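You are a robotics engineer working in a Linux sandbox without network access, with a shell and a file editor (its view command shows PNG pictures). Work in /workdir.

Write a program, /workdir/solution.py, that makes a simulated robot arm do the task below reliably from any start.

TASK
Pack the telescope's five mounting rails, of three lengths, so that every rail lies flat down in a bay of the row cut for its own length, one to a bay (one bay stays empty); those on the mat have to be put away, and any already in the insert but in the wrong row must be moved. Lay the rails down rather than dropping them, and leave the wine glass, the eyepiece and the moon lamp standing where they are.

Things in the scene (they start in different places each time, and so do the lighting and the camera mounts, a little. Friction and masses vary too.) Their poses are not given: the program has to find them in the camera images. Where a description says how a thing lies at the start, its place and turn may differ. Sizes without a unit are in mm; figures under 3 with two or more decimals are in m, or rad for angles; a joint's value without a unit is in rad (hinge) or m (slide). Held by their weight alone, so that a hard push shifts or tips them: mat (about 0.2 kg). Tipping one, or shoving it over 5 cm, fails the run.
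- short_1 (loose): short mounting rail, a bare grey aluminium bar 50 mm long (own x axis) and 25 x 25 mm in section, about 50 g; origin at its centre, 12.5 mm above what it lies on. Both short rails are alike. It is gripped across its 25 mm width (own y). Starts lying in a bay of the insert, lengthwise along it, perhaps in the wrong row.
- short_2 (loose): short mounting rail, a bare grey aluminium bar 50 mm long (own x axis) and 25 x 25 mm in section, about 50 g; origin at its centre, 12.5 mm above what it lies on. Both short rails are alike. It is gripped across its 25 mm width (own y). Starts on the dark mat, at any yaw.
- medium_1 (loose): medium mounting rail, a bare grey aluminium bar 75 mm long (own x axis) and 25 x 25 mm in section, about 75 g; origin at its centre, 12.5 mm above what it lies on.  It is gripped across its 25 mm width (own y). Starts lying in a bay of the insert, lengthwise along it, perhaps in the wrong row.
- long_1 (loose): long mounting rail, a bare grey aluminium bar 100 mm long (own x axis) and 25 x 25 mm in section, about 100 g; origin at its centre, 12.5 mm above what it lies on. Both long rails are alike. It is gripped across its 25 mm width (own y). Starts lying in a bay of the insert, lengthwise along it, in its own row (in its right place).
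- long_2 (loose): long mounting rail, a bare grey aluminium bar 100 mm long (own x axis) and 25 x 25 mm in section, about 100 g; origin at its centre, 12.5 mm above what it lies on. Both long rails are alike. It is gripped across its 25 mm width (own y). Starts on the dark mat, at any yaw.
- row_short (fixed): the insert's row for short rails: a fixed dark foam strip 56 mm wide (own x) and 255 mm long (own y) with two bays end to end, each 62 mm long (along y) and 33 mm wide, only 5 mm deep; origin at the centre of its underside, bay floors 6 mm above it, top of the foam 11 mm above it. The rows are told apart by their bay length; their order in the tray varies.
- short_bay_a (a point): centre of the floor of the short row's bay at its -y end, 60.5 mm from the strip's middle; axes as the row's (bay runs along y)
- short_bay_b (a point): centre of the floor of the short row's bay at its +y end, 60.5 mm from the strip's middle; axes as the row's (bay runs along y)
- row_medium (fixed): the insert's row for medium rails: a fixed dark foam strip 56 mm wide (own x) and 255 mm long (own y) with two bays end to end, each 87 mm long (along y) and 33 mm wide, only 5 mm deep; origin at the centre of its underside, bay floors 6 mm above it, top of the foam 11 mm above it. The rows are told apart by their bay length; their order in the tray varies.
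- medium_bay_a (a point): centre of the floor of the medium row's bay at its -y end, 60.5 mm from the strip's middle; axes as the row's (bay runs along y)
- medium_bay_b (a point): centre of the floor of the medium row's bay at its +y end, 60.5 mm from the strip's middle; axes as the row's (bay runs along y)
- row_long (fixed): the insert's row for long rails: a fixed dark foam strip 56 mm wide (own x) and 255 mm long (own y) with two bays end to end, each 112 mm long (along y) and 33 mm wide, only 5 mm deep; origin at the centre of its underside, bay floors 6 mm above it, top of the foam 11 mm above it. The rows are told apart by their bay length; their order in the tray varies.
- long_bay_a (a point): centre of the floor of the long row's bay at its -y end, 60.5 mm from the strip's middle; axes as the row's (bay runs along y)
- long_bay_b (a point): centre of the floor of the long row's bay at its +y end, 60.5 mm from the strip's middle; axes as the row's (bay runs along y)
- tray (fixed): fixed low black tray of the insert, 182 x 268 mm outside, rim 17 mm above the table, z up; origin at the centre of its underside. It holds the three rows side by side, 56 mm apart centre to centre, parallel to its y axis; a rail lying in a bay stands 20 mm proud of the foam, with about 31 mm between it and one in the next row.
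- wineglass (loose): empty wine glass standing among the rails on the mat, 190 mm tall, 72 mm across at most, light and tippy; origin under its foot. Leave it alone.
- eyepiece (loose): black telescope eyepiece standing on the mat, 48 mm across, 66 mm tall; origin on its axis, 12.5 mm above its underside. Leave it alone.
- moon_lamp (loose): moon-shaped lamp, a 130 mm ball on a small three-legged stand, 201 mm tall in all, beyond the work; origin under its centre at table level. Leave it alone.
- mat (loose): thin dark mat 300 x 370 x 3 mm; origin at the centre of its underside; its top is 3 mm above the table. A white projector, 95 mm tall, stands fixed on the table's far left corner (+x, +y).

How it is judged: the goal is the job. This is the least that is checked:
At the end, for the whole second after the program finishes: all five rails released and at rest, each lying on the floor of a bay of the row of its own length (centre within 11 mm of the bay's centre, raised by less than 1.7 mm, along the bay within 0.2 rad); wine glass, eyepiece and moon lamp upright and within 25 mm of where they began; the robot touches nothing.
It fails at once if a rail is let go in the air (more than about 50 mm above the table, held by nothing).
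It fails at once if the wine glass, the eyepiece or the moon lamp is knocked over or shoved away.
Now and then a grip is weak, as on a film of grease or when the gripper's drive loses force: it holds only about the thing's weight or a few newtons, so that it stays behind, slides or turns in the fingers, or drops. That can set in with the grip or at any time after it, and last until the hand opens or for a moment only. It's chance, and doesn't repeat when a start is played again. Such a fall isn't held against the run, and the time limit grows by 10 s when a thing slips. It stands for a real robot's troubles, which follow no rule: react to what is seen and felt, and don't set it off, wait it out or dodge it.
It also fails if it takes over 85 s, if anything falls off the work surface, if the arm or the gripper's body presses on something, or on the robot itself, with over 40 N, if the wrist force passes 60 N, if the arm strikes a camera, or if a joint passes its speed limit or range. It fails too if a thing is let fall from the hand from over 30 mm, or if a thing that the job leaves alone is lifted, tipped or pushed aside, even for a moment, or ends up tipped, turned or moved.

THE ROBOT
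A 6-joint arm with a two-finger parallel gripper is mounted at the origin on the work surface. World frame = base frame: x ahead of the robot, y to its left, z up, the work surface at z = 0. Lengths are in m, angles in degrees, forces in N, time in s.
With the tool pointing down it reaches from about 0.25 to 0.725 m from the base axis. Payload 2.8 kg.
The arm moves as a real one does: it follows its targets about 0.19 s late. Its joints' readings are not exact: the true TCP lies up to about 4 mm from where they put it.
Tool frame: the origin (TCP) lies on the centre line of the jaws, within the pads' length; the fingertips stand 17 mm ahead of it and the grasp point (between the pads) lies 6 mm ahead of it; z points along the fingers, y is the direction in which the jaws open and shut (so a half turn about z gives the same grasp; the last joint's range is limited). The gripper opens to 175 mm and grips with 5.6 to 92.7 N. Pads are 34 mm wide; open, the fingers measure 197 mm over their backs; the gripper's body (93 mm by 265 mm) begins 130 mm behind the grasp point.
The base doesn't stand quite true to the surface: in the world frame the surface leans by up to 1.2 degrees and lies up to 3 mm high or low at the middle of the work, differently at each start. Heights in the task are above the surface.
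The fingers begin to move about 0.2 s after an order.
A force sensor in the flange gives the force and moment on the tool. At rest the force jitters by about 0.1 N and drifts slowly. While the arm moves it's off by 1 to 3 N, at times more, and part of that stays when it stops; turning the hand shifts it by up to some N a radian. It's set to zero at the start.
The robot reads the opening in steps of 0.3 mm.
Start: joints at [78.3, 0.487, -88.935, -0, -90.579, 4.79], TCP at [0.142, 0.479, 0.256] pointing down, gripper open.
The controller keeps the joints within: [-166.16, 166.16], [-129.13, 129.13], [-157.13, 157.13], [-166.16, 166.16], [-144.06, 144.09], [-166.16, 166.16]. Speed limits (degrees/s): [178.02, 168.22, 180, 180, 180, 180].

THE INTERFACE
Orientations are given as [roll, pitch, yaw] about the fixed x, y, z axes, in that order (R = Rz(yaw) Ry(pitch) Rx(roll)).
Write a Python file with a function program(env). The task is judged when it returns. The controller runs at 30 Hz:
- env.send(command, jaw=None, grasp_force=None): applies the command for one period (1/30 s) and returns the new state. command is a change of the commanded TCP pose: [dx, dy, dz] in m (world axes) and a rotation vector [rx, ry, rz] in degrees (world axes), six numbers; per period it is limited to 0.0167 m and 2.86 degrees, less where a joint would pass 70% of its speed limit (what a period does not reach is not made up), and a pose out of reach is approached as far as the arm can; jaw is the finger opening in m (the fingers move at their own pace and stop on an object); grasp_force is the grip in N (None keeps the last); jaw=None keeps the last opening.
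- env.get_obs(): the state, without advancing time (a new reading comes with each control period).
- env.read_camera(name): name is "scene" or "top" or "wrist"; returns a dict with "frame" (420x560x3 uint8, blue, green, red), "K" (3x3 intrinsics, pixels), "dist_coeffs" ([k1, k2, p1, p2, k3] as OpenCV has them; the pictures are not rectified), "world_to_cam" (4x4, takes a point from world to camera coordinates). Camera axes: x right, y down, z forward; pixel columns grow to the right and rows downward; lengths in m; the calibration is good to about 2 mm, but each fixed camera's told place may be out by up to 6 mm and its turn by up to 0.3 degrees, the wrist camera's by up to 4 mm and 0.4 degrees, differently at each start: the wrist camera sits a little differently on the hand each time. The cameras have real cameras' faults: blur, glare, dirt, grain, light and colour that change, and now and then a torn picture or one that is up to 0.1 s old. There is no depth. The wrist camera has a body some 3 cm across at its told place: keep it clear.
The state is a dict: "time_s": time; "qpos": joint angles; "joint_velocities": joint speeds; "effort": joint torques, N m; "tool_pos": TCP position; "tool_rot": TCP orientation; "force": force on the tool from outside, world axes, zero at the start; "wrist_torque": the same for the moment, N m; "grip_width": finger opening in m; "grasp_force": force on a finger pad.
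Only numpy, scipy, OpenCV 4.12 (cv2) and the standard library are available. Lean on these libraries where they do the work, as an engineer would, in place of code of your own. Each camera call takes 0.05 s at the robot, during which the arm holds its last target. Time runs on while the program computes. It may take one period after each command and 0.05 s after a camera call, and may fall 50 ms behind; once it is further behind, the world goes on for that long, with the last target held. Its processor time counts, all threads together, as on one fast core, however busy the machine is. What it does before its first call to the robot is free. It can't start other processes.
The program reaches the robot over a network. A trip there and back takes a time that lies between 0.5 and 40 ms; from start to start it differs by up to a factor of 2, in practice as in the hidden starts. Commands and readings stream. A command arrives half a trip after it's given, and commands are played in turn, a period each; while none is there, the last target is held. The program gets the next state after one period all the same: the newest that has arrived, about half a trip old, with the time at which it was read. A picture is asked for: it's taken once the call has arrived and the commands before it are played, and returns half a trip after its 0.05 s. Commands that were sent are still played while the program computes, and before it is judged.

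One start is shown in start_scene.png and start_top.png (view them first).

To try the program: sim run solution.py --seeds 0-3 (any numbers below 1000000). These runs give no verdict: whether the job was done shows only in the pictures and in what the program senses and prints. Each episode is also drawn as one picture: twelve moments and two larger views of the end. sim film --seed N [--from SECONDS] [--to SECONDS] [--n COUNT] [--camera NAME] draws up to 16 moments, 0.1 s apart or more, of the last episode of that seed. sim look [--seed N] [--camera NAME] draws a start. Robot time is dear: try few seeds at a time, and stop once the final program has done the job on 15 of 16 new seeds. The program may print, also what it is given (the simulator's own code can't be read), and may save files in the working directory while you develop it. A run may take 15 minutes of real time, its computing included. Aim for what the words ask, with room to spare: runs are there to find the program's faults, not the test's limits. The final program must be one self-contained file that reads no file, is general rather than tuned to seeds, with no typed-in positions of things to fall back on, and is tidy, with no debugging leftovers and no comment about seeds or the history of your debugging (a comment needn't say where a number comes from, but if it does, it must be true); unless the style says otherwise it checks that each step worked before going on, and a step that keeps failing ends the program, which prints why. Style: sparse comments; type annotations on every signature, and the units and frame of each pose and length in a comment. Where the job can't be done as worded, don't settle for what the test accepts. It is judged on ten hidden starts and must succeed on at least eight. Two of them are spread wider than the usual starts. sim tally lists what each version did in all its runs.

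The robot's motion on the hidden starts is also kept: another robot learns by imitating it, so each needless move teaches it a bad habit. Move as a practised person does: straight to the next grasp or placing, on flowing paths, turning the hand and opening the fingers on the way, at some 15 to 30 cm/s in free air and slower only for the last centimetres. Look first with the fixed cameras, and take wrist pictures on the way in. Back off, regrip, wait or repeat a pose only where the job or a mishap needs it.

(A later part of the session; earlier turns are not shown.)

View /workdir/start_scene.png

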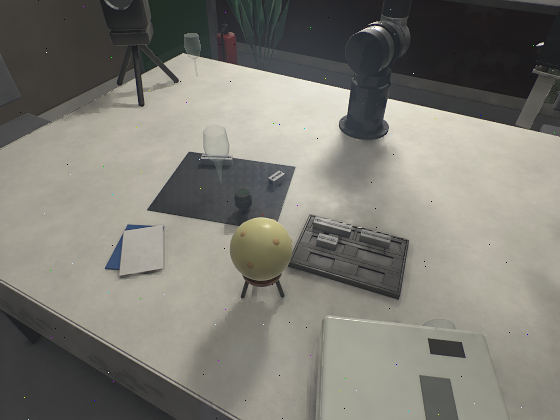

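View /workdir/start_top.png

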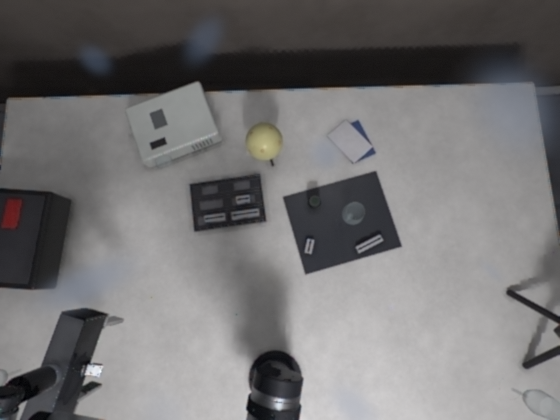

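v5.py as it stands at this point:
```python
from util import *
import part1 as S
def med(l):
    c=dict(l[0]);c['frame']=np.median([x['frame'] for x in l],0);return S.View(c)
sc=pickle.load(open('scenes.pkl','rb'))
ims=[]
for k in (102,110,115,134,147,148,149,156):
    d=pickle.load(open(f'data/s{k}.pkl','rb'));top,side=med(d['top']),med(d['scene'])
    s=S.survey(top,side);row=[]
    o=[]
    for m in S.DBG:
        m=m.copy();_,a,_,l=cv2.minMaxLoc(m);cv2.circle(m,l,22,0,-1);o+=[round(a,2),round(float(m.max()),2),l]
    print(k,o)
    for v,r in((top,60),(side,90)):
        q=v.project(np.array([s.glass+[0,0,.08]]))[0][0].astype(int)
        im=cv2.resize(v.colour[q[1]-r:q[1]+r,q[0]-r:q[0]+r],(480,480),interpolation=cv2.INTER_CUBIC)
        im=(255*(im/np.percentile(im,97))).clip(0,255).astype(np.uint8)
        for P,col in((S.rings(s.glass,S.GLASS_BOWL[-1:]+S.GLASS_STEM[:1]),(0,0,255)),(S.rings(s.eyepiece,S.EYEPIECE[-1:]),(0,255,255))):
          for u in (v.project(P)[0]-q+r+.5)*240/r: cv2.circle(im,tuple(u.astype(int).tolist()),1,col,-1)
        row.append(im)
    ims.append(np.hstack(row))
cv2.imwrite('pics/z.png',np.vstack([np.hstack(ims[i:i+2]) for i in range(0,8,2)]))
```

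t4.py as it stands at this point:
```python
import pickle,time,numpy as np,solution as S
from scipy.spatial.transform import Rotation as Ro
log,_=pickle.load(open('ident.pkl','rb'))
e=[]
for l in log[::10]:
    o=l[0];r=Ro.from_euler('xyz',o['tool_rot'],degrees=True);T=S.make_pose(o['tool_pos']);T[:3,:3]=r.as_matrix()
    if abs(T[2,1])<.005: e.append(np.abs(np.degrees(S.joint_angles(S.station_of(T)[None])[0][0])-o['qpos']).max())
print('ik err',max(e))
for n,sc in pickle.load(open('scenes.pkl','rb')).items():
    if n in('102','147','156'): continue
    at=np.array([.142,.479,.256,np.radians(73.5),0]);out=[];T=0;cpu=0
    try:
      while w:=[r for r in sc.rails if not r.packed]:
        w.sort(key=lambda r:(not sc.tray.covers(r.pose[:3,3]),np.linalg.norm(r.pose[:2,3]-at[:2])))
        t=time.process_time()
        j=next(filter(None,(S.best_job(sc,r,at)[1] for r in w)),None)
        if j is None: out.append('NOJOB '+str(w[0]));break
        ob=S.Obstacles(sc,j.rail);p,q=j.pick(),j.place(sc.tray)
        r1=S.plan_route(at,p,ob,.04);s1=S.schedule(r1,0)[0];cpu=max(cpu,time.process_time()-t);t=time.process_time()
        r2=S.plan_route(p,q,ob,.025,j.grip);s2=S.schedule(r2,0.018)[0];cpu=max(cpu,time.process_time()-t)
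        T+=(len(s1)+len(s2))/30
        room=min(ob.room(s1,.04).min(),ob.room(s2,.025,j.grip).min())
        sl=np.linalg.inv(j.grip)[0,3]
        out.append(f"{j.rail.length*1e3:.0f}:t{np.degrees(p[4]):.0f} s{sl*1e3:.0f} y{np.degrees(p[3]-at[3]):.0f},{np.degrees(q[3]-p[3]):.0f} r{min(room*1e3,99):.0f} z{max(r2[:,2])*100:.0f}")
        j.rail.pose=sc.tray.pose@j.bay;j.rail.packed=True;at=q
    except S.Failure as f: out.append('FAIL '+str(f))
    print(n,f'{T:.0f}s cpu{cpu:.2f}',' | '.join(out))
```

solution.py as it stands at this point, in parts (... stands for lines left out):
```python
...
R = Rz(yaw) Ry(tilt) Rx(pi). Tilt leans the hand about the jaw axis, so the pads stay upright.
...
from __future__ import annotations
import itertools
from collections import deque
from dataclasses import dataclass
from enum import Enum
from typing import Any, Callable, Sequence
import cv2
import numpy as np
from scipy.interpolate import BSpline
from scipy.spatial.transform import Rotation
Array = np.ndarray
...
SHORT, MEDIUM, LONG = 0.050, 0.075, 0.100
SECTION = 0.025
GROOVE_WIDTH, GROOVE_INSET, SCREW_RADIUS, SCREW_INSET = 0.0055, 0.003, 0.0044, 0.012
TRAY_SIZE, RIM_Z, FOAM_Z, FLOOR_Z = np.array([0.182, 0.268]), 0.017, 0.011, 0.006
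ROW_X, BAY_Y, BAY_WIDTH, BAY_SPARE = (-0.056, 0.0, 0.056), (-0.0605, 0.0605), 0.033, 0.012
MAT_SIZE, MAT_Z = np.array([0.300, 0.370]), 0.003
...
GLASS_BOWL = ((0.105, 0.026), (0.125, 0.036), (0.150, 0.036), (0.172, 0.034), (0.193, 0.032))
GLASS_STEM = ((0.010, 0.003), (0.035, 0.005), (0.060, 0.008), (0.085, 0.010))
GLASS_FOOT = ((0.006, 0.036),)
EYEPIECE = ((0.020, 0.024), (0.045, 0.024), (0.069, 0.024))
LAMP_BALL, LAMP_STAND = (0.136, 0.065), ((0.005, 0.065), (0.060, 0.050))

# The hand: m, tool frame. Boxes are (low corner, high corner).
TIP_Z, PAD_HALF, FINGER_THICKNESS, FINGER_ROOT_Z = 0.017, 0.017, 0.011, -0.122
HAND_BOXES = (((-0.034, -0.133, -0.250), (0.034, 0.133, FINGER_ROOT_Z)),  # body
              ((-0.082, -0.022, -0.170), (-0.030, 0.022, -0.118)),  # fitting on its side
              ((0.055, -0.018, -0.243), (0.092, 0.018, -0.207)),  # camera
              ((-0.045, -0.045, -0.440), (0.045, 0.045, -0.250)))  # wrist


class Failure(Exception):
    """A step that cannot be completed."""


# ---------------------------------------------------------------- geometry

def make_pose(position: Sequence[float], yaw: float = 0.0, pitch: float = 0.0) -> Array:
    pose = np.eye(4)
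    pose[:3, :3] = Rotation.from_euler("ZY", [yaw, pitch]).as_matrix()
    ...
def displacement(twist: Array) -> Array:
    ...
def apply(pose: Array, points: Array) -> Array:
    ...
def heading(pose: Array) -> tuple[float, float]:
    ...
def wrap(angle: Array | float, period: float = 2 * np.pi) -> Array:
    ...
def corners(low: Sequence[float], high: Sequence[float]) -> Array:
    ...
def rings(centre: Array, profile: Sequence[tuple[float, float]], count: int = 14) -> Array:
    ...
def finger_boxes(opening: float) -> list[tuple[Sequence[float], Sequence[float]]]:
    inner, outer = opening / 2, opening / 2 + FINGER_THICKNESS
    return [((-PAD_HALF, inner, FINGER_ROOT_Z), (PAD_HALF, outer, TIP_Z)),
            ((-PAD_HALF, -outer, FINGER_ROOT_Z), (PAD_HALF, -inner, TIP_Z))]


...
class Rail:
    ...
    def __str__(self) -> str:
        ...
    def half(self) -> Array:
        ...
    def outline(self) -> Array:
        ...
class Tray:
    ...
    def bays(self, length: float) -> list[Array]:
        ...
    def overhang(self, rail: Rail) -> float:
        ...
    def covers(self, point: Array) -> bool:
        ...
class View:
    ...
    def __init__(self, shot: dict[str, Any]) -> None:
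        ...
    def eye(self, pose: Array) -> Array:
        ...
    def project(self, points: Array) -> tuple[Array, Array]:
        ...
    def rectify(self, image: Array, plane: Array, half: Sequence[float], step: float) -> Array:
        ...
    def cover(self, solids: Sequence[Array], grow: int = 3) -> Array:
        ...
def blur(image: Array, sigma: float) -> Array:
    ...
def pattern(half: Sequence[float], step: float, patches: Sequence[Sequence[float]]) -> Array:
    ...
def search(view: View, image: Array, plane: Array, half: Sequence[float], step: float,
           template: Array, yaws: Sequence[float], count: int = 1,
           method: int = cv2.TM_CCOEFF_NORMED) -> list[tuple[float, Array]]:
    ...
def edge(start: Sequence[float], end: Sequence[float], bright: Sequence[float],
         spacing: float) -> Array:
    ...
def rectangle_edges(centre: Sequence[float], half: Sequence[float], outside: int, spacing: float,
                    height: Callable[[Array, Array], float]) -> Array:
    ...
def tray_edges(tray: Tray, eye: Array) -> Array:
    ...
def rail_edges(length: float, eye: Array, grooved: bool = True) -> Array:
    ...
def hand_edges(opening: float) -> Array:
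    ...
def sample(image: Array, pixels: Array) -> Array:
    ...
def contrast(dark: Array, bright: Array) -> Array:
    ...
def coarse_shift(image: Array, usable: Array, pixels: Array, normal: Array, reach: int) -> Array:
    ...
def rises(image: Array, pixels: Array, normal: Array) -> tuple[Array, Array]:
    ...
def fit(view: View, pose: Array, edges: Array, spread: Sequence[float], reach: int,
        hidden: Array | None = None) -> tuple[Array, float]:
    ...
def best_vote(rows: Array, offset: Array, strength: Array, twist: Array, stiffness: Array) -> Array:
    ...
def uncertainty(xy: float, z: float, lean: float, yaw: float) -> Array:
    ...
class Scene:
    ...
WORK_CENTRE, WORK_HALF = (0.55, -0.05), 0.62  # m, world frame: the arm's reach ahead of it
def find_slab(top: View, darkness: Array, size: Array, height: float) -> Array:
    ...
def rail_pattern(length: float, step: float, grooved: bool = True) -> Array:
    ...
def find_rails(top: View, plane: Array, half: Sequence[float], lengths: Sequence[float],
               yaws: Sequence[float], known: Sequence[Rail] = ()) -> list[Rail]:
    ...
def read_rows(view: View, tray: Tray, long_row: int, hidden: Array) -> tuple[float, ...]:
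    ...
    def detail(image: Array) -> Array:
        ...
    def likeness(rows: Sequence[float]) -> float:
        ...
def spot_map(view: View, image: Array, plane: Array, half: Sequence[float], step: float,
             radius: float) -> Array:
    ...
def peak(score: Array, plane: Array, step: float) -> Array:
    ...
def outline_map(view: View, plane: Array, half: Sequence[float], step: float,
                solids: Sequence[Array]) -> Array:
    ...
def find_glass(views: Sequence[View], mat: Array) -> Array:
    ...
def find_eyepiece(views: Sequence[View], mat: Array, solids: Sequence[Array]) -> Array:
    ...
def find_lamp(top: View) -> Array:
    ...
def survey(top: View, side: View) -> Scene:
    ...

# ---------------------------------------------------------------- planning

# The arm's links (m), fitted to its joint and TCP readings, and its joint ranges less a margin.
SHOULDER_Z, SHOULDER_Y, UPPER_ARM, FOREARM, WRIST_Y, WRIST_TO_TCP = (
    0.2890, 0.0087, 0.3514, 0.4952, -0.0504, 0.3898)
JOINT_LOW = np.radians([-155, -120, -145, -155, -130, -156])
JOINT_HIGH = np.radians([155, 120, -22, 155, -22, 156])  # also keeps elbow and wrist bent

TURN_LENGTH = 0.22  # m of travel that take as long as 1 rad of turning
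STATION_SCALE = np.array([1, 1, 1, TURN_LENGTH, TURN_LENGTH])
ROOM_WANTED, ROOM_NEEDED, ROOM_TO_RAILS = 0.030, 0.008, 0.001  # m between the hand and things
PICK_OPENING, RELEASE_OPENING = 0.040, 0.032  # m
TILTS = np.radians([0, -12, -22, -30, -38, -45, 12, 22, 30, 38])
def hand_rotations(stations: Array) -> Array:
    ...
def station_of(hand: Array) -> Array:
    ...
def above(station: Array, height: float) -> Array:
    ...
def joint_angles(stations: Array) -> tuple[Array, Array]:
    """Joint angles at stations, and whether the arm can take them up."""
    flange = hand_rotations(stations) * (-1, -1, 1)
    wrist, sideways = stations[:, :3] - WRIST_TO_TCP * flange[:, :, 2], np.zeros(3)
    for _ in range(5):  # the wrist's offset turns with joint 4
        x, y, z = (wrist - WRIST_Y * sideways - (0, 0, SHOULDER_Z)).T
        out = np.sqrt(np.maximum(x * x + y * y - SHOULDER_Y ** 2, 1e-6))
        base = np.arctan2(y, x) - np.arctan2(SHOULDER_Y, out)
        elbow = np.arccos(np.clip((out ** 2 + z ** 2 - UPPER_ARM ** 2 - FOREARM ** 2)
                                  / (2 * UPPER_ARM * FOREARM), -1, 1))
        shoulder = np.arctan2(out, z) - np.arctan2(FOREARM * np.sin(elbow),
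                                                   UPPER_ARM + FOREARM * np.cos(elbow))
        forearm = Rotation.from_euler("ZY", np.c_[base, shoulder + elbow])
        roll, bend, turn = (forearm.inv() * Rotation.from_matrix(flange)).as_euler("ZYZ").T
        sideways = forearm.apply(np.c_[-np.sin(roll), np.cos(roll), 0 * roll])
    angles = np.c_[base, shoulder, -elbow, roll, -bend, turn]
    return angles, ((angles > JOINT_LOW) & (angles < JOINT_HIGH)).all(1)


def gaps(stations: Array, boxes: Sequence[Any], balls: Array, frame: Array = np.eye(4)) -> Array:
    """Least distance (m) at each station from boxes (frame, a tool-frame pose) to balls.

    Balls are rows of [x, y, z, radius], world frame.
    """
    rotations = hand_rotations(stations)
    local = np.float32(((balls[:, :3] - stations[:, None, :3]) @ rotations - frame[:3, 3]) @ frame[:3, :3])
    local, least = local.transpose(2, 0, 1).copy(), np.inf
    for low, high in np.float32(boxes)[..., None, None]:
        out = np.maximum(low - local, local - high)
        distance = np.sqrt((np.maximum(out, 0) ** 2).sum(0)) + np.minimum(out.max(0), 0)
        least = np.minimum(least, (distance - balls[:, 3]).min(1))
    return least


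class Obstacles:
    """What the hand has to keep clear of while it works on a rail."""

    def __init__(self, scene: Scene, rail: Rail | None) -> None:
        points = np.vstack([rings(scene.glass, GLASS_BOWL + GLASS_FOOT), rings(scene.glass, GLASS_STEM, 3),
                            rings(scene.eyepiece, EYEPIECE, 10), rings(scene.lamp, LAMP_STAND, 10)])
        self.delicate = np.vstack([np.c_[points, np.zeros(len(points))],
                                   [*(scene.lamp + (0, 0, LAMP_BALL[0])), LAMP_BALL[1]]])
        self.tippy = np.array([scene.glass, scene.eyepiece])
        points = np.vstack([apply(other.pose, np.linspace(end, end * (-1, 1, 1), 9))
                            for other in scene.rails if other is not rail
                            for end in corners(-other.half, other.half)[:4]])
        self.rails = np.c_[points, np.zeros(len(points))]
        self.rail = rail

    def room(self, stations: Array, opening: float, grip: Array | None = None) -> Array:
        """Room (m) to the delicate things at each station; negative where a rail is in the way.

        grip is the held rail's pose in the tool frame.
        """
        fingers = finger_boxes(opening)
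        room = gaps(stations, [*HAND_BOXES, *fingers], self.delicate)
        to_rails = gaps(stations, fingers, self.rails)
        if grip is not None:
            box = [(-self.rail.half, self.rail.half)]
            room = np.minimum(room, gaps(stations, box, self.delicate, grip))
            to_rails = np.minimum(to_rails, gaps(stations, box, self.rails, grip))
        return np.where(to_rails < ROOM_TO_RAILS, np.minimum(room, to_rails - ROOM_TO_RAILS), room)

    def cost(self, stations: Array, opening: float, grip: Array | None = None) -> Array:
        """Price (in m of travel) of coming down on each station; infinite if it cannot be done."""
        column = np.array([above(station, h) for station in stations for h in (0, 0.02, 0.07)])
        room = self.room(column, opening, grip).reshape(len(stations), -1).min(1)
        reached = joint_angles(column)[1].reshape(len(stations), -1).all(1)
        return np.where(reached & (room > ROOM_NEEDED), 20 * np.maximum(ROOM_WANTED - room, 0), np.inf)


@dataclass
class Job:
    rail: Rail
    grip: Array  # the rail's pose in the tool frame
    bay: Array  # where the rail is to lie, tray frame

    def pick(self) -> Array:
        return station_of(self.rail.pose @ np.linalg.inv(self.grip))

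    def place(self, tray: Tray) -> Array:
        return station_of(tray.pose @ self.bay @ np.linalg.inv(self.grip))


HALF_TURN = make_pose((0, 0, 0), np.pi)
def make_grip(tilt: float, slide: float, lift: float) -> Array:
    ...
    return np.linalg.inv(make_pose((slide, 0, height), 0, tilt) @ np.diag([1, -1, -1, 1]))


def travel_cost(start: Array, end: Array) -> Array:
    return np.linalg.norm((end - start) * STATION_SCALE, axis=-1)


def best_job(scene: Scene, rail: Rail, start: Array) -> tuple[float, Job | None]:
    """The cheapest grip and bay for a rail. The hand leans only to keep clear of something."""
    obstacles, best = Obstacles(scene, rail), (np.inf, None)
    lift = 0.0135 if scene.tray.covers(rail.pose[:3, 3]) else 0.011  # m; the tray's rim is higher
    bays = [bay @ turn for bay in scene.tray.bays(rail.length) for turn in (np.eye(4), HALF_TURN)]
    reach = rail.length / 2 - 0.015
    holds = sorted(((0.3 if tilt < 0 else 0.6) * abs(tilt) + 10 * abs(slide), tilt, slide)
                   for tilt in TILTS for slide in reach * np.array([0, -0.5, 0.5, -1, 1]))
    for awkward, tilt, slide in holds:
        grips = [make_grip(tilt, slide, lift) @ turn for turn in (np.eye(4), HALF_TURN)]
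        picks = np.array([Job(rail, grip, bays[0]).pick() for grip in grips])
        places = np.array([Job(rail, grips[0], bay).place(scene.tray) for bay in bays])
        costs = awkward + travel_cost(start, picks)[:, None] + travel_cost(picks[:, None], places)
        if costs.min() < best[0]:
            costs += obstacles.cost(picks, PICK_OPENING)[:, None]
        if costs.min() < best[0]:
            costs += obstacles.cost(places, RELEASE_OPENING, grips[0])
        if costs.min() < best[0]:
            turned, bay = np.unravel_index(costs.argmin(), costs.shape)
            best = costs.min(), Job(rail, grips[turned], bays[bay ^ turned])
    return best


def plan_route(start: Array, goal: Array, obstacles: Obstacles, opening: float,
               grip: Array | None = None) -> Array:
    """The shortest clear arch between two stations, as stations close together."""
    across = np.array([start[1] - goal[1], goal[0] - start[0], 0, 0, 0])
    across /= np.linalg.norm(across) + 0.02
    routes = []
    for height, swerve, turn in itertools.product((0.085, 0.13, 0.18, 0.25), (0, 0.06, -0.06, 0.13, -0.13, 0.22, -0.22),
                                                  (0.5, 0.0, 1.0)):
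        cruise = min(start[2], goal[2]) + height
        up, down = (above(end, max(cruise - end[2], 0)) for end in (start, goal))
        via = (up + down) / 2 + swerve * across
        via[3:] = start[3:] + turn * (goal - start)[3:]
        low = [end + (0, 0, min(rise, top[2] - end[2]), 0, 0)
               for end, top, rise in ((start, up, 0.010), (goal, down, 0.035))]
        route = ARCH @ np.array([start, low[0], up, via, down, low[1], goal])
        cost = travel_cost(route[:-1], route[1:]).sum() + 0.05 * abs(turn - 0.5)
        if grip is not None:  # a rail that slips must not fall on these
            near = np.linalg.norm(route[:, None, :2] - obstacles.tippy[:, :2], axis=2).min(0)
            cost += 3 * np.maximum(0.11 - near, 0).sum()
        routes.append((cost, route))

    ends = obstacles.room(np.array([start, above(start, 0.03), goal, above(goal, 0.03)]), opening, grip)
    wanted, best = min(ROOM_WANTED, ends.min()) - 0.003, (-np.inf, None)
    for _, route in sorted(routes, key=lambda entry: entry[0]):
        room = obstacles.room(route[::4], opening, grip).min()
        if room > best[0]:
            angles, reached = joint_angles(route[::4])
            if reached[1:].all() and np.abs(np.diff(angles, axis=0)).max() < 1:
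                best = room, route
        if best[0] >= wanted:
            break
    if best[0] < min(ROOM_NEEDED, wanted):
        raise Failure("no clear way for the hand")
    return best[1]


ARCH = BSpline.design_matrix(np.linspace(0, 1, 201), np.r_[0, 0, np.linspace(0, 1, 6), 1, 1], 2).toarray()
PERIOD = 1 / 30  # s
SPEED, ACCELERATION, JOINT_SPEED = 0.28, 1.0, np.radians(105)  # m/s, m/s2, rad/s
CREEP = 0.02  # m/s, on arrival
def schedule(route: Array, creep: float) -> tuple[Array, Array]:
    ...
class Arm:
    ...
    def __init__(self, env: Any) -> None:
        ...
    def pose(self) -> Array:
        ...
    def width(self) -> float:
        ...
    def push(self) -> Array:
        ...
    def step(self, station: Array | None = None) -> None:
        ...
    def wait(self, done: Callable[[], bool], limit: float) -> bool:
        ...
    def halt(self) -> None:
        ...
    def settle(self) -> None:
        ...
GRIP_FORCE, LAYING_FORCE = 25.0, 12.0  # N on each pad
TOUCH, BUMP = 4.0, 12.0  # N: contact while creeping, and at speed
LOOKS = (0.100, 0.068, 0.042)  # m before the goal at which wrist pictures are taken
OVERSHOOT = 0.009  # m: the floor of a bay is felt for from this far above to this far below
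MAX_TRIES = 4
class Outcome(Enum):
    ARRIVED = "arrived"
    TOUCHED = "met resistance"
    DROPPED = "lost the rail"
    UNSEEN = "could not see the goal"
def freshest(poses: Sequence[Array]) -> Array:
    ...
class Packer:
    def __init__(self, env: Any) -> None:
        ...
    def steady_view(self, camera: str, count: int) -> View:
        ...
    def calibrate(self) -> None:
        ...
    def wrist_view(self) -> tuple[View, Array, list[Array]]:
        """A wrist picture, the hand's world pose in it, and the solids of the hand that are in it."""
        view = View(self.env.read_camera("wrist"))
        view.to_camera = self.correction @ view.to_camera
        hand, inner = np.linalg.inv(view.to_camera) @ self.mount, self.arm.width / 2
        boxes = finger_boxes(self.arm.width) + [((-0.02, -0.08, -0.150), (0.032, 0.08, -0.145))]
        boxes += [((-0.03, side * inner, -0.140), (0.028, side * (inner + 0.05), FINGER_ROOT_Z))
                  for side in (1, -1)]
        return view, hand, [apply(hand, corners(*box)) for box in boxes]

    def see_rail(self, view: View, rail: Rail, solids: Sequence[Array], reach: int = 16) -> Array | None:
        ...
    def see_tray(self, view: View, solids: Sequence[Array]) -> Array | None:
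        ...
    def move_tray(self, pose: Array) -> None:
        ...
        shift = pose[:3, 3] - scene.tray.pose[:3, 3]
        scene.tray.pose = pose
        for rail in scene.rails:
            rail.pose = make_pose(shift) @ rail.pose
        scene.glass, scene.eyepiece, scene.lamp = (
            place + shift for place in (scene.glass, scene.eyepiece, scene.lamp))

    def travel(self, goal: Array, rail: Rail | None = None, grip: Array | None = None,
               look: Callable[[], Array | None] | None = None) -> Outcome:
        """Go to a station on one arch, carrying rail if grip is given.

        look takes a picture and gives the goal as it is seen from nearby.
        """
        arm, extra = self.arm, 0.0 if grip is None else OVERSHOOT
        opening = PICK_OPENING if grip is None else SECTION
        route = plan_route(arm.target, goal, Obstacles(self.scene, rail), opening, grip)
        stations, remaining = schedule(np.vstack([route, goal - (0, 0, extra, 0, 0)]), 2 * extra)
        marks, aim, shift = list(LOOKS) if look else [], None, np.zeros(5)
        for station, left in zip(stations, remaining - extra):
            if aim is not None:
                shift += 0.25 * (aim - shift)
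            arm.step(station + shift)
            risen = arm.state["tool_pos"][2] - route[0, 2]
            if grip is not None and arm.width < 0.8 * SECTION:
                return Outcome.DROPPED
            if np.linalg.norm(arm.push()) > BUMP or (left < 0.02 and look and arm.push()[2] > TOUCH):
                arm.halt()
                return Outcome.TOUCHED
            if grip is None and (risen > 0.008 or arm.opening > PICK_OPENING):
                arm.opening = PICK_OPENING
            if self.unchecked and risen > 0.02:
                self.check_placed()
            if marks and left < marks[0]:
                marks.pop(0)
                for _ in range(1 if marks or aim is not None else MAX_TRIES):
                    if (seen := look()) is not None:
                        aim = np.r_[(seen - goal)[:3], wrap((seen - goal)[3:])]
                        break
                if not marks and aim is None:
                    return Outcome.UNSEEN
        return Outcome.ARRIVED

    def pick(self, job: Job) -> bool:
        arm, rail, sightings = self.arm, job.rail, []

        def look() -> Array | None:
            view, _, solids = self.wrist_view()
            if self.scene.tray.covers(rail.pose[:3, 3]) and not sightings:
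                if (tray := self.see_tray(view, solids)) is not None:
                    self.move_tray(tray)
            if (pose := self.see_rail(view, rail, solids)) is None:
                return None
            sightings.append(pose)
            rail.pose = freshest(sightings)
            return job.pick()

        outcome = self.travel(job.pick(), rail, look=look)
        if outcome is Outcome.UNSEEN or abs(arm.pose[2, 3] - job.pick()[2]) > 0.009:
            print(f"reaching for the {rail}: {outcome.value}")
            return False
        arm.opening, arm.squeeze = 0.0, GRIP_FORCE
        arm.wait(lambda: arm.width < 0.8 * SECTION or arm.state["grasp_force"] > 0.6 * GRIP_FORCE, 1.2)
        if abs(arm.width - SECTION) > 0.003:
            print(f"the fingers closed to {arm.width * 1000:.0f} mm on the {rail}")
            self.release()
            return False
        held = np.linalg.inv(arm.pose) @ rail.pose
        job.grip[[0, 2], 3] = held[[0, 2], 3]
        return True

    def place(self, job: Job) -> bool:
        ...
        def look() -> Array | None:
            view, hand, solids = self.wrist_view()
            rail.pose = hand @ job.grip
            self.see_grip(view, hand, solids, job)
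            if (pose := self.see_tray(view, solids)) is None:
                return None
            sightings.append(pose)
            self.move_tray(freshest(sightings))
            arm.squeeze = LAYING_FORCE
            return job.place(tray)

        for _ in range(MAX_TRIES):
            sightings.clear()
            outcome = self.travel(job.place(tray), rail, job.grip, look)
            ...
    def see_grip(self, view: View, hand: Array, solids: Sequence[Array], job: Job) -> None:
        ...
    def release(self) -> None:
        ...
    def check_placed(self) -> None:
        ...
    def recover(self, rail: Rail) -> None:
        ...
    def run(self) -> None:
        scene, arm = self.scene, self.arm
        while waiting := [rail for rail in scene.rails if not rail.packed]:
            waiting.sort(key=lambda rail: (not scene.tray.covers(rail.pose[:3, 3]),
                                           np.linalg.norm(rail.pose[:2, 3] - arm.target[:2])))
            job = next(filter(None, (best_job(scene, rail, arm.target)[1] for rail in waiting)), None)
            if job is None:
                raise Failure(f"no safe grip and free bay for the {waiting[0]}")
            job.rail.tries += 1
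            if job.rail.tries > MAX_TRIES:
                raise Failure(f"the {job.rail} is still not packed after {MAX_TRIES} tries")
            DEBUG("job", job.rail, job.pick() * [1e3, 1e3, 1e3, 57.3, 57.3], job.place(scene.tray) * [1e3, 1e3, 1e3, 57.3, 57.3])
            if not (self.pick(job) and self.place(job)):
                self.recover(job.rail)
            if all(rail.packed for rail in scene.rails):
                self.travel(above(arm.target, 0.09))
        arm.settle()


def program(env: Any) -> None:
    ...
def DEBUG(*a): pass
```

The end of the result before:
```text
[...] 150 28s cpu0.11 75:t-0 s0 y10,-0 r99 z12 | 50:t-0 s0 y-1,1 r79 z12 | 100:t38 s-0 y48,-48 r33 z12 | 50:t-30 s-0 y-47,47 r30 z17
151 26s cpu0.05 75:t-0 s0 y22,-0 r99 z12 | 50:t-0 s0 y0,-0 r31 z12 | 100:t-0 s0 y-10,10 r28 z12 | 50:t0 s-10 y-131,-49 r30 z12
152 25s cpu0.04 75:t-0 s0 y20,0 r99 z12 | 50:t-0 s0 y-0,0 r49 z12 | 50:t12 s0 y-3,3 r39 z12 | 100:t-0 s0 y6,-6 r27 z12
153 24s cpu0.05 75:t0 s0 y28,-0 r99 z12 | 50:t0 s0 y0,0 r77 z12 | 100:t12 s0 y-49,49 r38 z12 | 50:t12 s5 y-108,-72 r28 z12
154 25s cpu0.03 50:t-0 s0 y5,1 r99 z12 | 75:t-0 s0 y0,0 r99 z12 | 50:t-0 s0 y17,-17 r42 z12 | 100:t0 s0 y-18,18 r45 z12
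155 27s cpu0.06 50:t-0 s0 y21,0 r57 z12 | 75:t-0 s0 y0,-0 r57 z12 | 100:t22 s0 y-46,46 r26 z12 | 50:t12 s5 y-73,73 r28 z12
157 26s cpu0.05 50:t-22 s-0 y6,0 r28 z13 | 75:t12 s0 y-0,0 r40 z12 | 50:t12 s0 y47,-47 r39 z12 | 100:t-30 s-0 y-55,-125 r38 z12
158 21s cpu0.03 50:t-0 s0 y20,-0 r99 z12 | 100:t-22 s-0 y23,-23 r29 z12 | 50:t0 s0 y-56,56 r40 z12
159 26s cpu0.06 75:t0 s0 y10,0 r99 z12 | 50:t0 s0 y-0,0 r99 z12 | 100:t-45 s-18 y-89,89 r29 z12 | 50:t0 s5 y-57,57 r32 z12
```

```bash
cd /workdir; python3 - <<'E'
s=open('/workdir/solution.py').read()
s=s.replace('''HAND_BOXES = (((-0.034, -0.133, -0.250), (0.034, 0.133, FINGER_ROOT_Z)),  # body
''','''HAND_BOXES = (((-0.033, -0.133, -0.250), (0.033, 0.133, -0.138)),  # body
              ((-0.012, -0.133, -0.138), (0.012, 0.133, -0.124)),  # guide under it
              ((-0.028, -0.065, -0.138), (0.028, 0.065, FINGER_ROOT_Z)),  # slides, nearly shut
''')
open('/workdir/solution.py','w').write(s)
E
cat > t5.py <<'E'
import pickle,numpy as np,solution as S
np.set_printoptions(precision=0,suppress=True,linewidth=200)
A=pickle.load(open('scenes.pkl','rb'))
for n,k in(('s3',4),('s7',3),('s148',4),('106',3),('s4',3)):
    sc=A[n];r=sc.rails[k];ob=S.Obstacles(sc,r)
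    print(n,r,r.pose[:2,3]*1e3,np.degrees(S.heading(r.pose)[0]),'glass',S.apply(np.linalg.inv(r.pose),sc.glass)*1e3,'eye',S.apply(np.linalg.inv(r.pose),sc.eyepiece)*1e3,'lamp',S.apply(np.linalg.inv(r.pose),sc.lamp)*1e3)
    for fl in(np.eye(4),S.HALF_TURN):
      for sl in(-1,0,1):
        o=[]
        for t in(-58,-52,-45,-38,-30,-20,-10,0,10,20,30,38,45,52):
            st=S.Job(r,S.make_grip(np.radians(t),sl*(r.length/2-.012),.011)@fl,None).pick();col=np.array([S.above(st,h) for h in(0,.02,.07)])
            ok=S.joint_angles(col)[1]
            o.append(f"{ob.room(col,.04).min()*1e3:4.0f}{' ' if ok.all() else '+' if ok[0] else 'x'}")
        print(''.join(o))
E
python3 t5.py
```

```text
s3 50 mm rail [ 638. -227.] 151.0382811305386 glass [ 15.  81. -15.] eye [ 18. 225. -15.] lamp [  -5. -356.  -15.]
  22x  23x  23x  24x  25x  12x  -9x -24x -24x -30x -10    1x   8x  16x
  17x  18x  19x  20x  21x   4x -22x -24x -25x -24x  -3    5x  17x  20x
  19x  18x  17x  17x   9x  -7x -24x -24x -25x -11x   4   18x  17x  17x
  17x  17x  17x  18x   4  -11  -25  -24  -24   -7    9x  17x  17x  18x
  21x  20x  17x   5x  -3  -24  -25  -24  -22    4+  21x  20x  19x  18x
  20x  16x   8x   1x -10  -30  -24  -24   -9   12+  25x  24x  23x  23x
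s7 100 mm rail [665. -97.] -18.944599017288375 glass [ -58. -160.  -15.] eye [-125. -278.  -15.] lamp [ 73. 134. -15.]
  50x  39x  27x  14x   3   -2   -5   -5   -3  -27  -51+ -64x -64x -64x
  18x   7x   5x  -2x  -7   -7   -5  -13  -32  -46+ -62x -63x -59x -45x
  -4x  -6x  -9x  -9x  -7   -3  -17  -35  -47  -47x -43x -33x -21x -10x
  -1x -10x -21x -33x -43x -47x -47x -35x -17x  -3x  -7   -9x  -9x  -6x
 -39x -45x -59x -63x -62x -46x -32x -13x  -5x  -7x  -7   -2x   5x   7x
 -64x -64x -64x -64x -51x -27x  -3x  -5x  -5x  -2+   3   14x  27x  39x
s148 50 mm rail [ 506. -371.] 157.2803223587606 glass [  11. -102.  -15.] eye [  85. -214.  -15.] lamp [-137. -449.  -15.]
  39x  40x  40x  41x  31x   8x -13x -24x -25x -29x  -8x   4x  17x  28x
  37x  37x  37x  37x  18x   1x -22x -24x -25x -20x  -1+  15x  28x  37x
  37x  38x  37x  24x   5x -11x -25x -24x -24x  -8x   8+  27   37x  37x
  37+  37x  37x  27    8   -8  -24  -24  -25  -11    5+  24x  37x  38x
  38   37x  28x  15x  -1  -20  -25  -24  -22    1   18+  37x  37x  37x
  39   28x  17x   4x  -8  -29  -25  -24  -13    8   31x  41x  40x  40x
106 100 mm rail [ 708. -130.] -8.949642362651145 glass [ -51. -165.  -15.] eye [ 58. -87. -15.] lamp [103. 183. -15.]
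  57x  47x  36x  24x  10    2   -0   -2    3   13+  -1x -12x -15x -15x
  26x  14x   9x   1x  -2   -2   -2    3    9   -7x -15x -15x -15x -15x
   5x  -1x  -2x  -3x  -3    0   12    3   -7x -13x -15x -15x -13x  -9x
  -5x  -9x -13x -15x -15x -13x  -7x   3x  12x   0x  -3x  -3x  -2x  -1x
 -15x -15x -15x -15x -15x  -7x   9x   3x  -2x  -2x  -2x   1x   9x  14x
 -15x -15x -15x -12x  -1x  13x   3x  -2x  -0x   2x  10x  24x  36x  47x
s4 100 mm rail [ 349. -244.] 112.99852289220124 glass [  6. -97. -15.] eye [ -15. -223.  -15.] lamp [ 116. -542.  -15.]
  41x  42x  42x  42x  42x  27    4  -21  -24  -29  -20  -11x   3x  10x
  31x  31x  32x  31x  13x  -4  -23  -24  -25  -14    2x  21x  32x  32x
  29x  21x  11x  -2x -12  -30  -25  -24   -4   16   38x  38x  38x  37x
  37x  37x  38x  38x  38x  16   -4  -24  -25  -30  -12   -2   11   21 
  33x  32x  32x  21x   2x -14  -25  -24  -23   -4   13   31   32   31 
  20x  10x   3x -11x -20  -29  -24  -21    4   27   42   42   42   42
```

```bash
cd /workdir; python3 - <<'E'
s=open('/workdir/solution.py').read()
s=s.replace("JOINT_HIGH = np.radians([155, 120, -22, 155, -22, 156])","JOINT_HIGH = np.radians([155, 120, -18, 155, -10, 156])")
s=s.replace('''              ((-0.028, -0.065, -0.138), (0.028, 0.065, FINGER_ROOT_Z)),  # slides, nearly shut
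''','')
s=s.replace('''    inner, outer = opening / 2, opening / 2 + FINGER_THICKNESS
    return [((-PAD_HALF, inner, FINGER_ROOT_Z), (PAD_HALF, outer, TIP_Z)),
            ((-PAD_HALF, -outer, FINGER_ROOT_Z), (PAD_HALF, -inner, TIP_Z))]
''','''    """The two fingers, then the two slides that carry them."""
    inner, outer, end = opening / 2, opening / 2 + FINGER_THICKNESS, opening / 2 + 0.048
    return [((-PAD_HALF, inner, FINGER_ROOT_Z), (PAD_HALF, outer, TIP_Z)),
            ((-PAD_HALF, -outer, FINGER_ROOT_Z), (PAD_HALF, -inner, TIP_Z)),
            ((-0.028, inner, -0.140), (0.028, end, FINGER_ROOT_Z)),
            ((-0.028, -end, -0.140), (0.028, -inner, FINGER_ROOT_Z))]
''')
s=s.replace('''        hand, inner = np.linalg.inv(view.to_camera) @ self.mount, self.arm.width / 2
        boxes = finger_boxes(self.arm.width) + [((-0.02, -0.08, -0.150), (0.032, 0.08, -0.145))]
        boxes += [((-0.03, side * inner, -0.140), (0.028, side * (inner + 0.05), FINGER_ROOT_Z))
                  for side in (1, -1)]
''','''        hand = np.linalg.inv(view.to_camera) @ self.mount
        boxes = [*finger_boxes(self.arm.width), BODY_FACE]
''')
s=s.replace('''

class Failure''','''BODY_FACE = ((-0.02, -0.08, -0.150), (0.032, 0.08, -0.145))  # what the camera sees of the body


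class Failure''',1)
s=s.replace("to_rails = gaps(stations, fingers, self.rails)","to_rails = gaps(stations, [HAND_BOXES[2], *fingers[:2]], self.rails)")
s=s.replace('''    for _ in range(5):  # the wrist's offset turns with joint 4
''','''    for _ in range(8):  # the wrist's offset turns with joint 4
''').replace('''        sideways = forearm.apply(np.c_[-np.sin(roll), np.cos(roll), 0 * roll])
''','''        previous, sideways = sideways, forearm.apply(np.c_[-np.sin(roll), np.cos(roll), 0 * roll])
        if (solved := np.linalg.norm(sideways - previous, axis=1) < 0.01).all():
            break
''').replace("return angles, ((angles >","return angles, solved & ((angles >")
s=s.replace('''        reached = joint_angles(column)[1].reshape(len(stations), -1).all(1)
        return np.where(reached & (room > ROOM_NEEDED), 20 * np.maximum(ROOM_WANTED - room, 0), np.inf)
''','''        angles, reached = joint_angles(column)
        straight_wrist = np.maximum(angles[:, 4] + 0.45, 0).reshape(len(stations), -1).max(1)
        possible = reached.reshape(len(stations), -1).all(1) & (room > ROOM_NEEDED)
        return np.where(possible, 25 * np.maximum(ROOM_WANTED - room, 0) + straight_wrist, np.inf)
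''')
s=s.replace('''    bay: Array  # where the rail is to lie, tray frame

    def pick(self) -> Array:
        return station_of(self.rail.pose @ np.linalg.inv(self.grip))
''','''    bay: Array  # where the rail is to lie, tray frame
    aside: float = 0.0  # m along the rail's y: the hand comes down there and draws the rail in

    @property
    def opening(self) -> float:
        return PICK_OPENING + 2 * abs(self.aside)

    def pick(self) -> Array:
        return station_of(self.rail.pose @ make_pose((0, self.aside, 0)) @ np.linalg.inv(self.grip))
''')
a=s.index('def best_job');b=s.index('def plan_route')
s=s[:a]+'''def best_job(scene: Scene, rail: Rail, start: Array) -> Job | None:
    """The cheapest grip and bay for a rail. The hand leans or shifts only to keep clear of things."""
    obstacles, in_tray = Obstacles(scene, rail), scene.tray.covers(rail.pose[:3, 3])
    lift = 0.0135 if in_tray else 0.011  # m; the fingertips have to stay above the tray's rim
    bays = [bay @ turn for bay in scene.tray.bays(rail.length) for turn in (np.eye(4), HALF_TURN)]
    slides = (rail.length / 2 - 0.013) * np.array([0, -0.5, 0.5, -1, 1])
    asides = (0.0,) if in_tray else (0.0, -0.015, 0.015, -0.03, 0.03)
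    least, best = np.inf, None
    for aside, tilt, slide in itertools.product(asides, TILTS, slides):
        awkward = (0.3 if tilt < 0 else 0.5) * abs(tilt) + 10 * abs(slide) + 0.3 * (aside != 0) + 5 * abs(aside)
        grips = [make_grip(tilt, slide, lift) @ turn for turn in (np.eye(4), HALF_TURN)]
        jobs = [Job(rail, grip, bays[0], aside) for grip in grips]
        picks = np.array([job.pick() for job in jobs])
        places = np.array([Job(rail, grips[0], bay).place(scene.tray) for bay in bays])
        costs = awkward + travel_cost(start, picks)[:, None] + travel_cost(picks[:, None], places)
        if costs.min() < least:
            costs += obstacles.cost(picks, jobs[0].opening, grips[0] if aside else None)[:, None]
        if costs.min() < least:
            costs += obstacles.cost(places, RELEASE_OPENING, grips[0])
        if costs.min() < least:
            turned, bay = np.unravel_index(costs.argmin(), costs.shape)
            least, best = costs.min(), Job(rail, grips[turned], bays[bay ^ turned], aside)
    return best


'''+s[b:]
s=s.replace("(best_job(scene, rail, arm.target)[1] for","(best_job(scene, rail, arm.target) for")
s=s.replace('''    def travel(self, goal: Array, rail: Rail | None = None, grip: Array | None = None,
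               look''','''    def travel(self, goal: Array, opening: float, rail: Rail | None = None,
               grip: Array | None = None, look''').replace('''        opening = PICK_OPENING if grip is None else SECTION
''','').replace('''(risen > 0.008 or arm.opening > PICK_OPENING):
                arm.opening = PICK_OPENING''','''(risen > 0.02 or arm.opening > opening or left < 0.12):
                arm.opening = opening''').replace("self.travel(job.pick(), rail, look=look)","self.travel(job.pick(), job.opening, rail, look=look)").replace("self.travel(job.place(tray), rail,","self.travel(job.place(tray), SECTION, rail,").replace("self.travel(above(arm.target, 0.09))","self.travel(above(arm.target, 0.09), RELEASE_OPENING)")
open('/workdir/solution.py','w').write(s)
t=open('t4.py').read()
t=t.replace("S.best_job(sc,r,at)[1]","S.best_job(sc,r,at)").replace("ob,.04)","ob,j.opening)").replace("s1,.04)","s1,j.opening)").replace("s{sl*1e3:.0f} ","s{sl*1e3:.0f} a{j.aside*1e3:.0f} b{-np.degrees(S.joint_angles(np.vstack([s1,s2]))[0][:,4].max()):.0f} ")
t=t.replace("out=[];T=0;cpu=0","out=[];T=0;cpu=0;odd=False").replace("        sl=np","        odd|=room<.02 or j.aside!=0\n        sl=np").replace("    print(n,f'{T","    if odd or cpu>.2 or out[-1][0] in 'NF': print(n,f'{T")
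open('t4.py','w').write(t)
E
export OMP_NUM_THREADS=1 OPENBLAS_NUM_THREADS=1; python3 t4.py
```

```text
ik err 0.39795272574772866
s3 19s cpu0.27 50:t-0 s0 a0 b66 y2,0 r69 z12 | 100:t-0 s0 a0 b66 y-8,8 r28 z12 | 50:t-38 s12 a0 b17 y-105,-75 r16 z12
s4 19s cpu0.23 50:t22 s0 a0 b88 y1,1 r41 z13 | 50:t-0 s0 a0 b64 y-0,0 r33 z12 | 100:t22 s37 a0 b55 y38,-38 r20 z12
s7 19s cpu0.27 50:t-0 s0 a0 b65 y26,0 r99 z12 | 50:t12 s0 a0 b67 y-64,64 r33 z12 | 100:t22 s-0 a30 b41 y61,-61 r21 z12
s102 28s cpu0.15 75:t-0 s0 a0 b65 y10,-0 r99 z12 | 50:t-0 s0 a0 b65 y-1,1 r99 z12 | 100:t-38 s0 a0 b56 y-37,37 r13 z12 | 50:t-0 s0 a0 b56 y14,-14 r27 z21
s110 23s cpu0.20 50:t-0 s0 a0 b67 y17,0 r99 z12 | 100:t12 s0 a0 b69 y-55,55 r29 z12 | 50:t30 s-0 a0 b67 y-148,-32 r26 z12
s134 14s cpu0.06 50:t-0 s0 a0 b68 y25,1 r31 z12 | 100:t12 s0 a0 b68 y-101,101 r43 z12 | FAIL no clear way for the hand
103 22s cpu0.13 50:t-0 s0 a0 b65 y30,0 r99 z12 | 100:t-30 s-0 a0 b32 y-118,-62 r17 z12 | 50:t-0 s6 a0 b63 y77,-77 r30 z12
106 20s cpu0.14 50:t-0 s0 a0 b68 y17,-0 r99 z12 | 100:t-12 s-0 a30 b57 y-100,-80 r28 z12 | 50:t-30 s0 a0 b57 y2,-2 r30 z12
110 23s cpu0.23 50:t-0 s0 a0 b67 y17,-0 r99 z12 | 100:t12 s0 a0 b69 y-55,55 r31 z12 | 50:t30 s-0 a0 b68 y-148,-32 r27 z12
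116 24s cpu0.20 50:t-0 s0 a0 b66 y33,1 r99 z12 | 100:t-30 s19 a0 b28 y-110,-70 r15 z12 | 50:t-45 s-0 a0 b32 y76,-76 r30 z22
117 29s cpu0.13 75:t-0 s0 a0 b66 y12,0 r99 z12 | 50:t-0 s0 a0 b64 y-0,0 r99 z12 | 100:t0 s0 a0 b65 y-83,83 r11 z12 | 50:t0 s-0 a0 b65 y-143,-37 r29 z12
118 20s cpu0.10 50:t-0 s0 a0 b70 y9,-0 r61 z12 | 50:t12 s0 a0 b72 y-54,54 r19 z12 | 100:t-30 s0 a0 b30 y-99,-81 r20 z12
136 30s cpu0.15 50:t-0 s0 a0 b67 y13,-0 r83 z12 | 75:t-0 s0 a0 b70 y0,0 r84 z12 | 100:t-45 s0 a0 b69 y-9,9 r25 z17 | 50:t12 s6 a0 b63 y-144,-36 r19 z12
138 28s cpu0.23 75:t-0 s0 a0 b66 y33,-0 r99 z12 | 50:t-0 s0 a0 b66 y0,0 r85 z12 | 50:t22 s-12 a0 b68 y-142,-38 r31 z12 | 100:t12 s-0 a0 b72 y8,-8 r32 z16
140 28s cpu0.26 75:t22 s0 a0 b86 y7,-0 r33 z13 | 50:t-0 s0 a0 b66 y0,-0 r39 z12 | 50:t-0 s0 a0 b65 y-92,-88 r50 z12 | 100:t30 s-0 a0 b67 y-21,201 r26 z17
144 21s cpu0.10 50:t-0 s0 a0 b66 y4,-0 r99 z12 | 50:t22 s6 a0 b70 y-5,5 r32 z12 | 100:t-30 s-0 a0 b47 y10,-10 r20 z12
```

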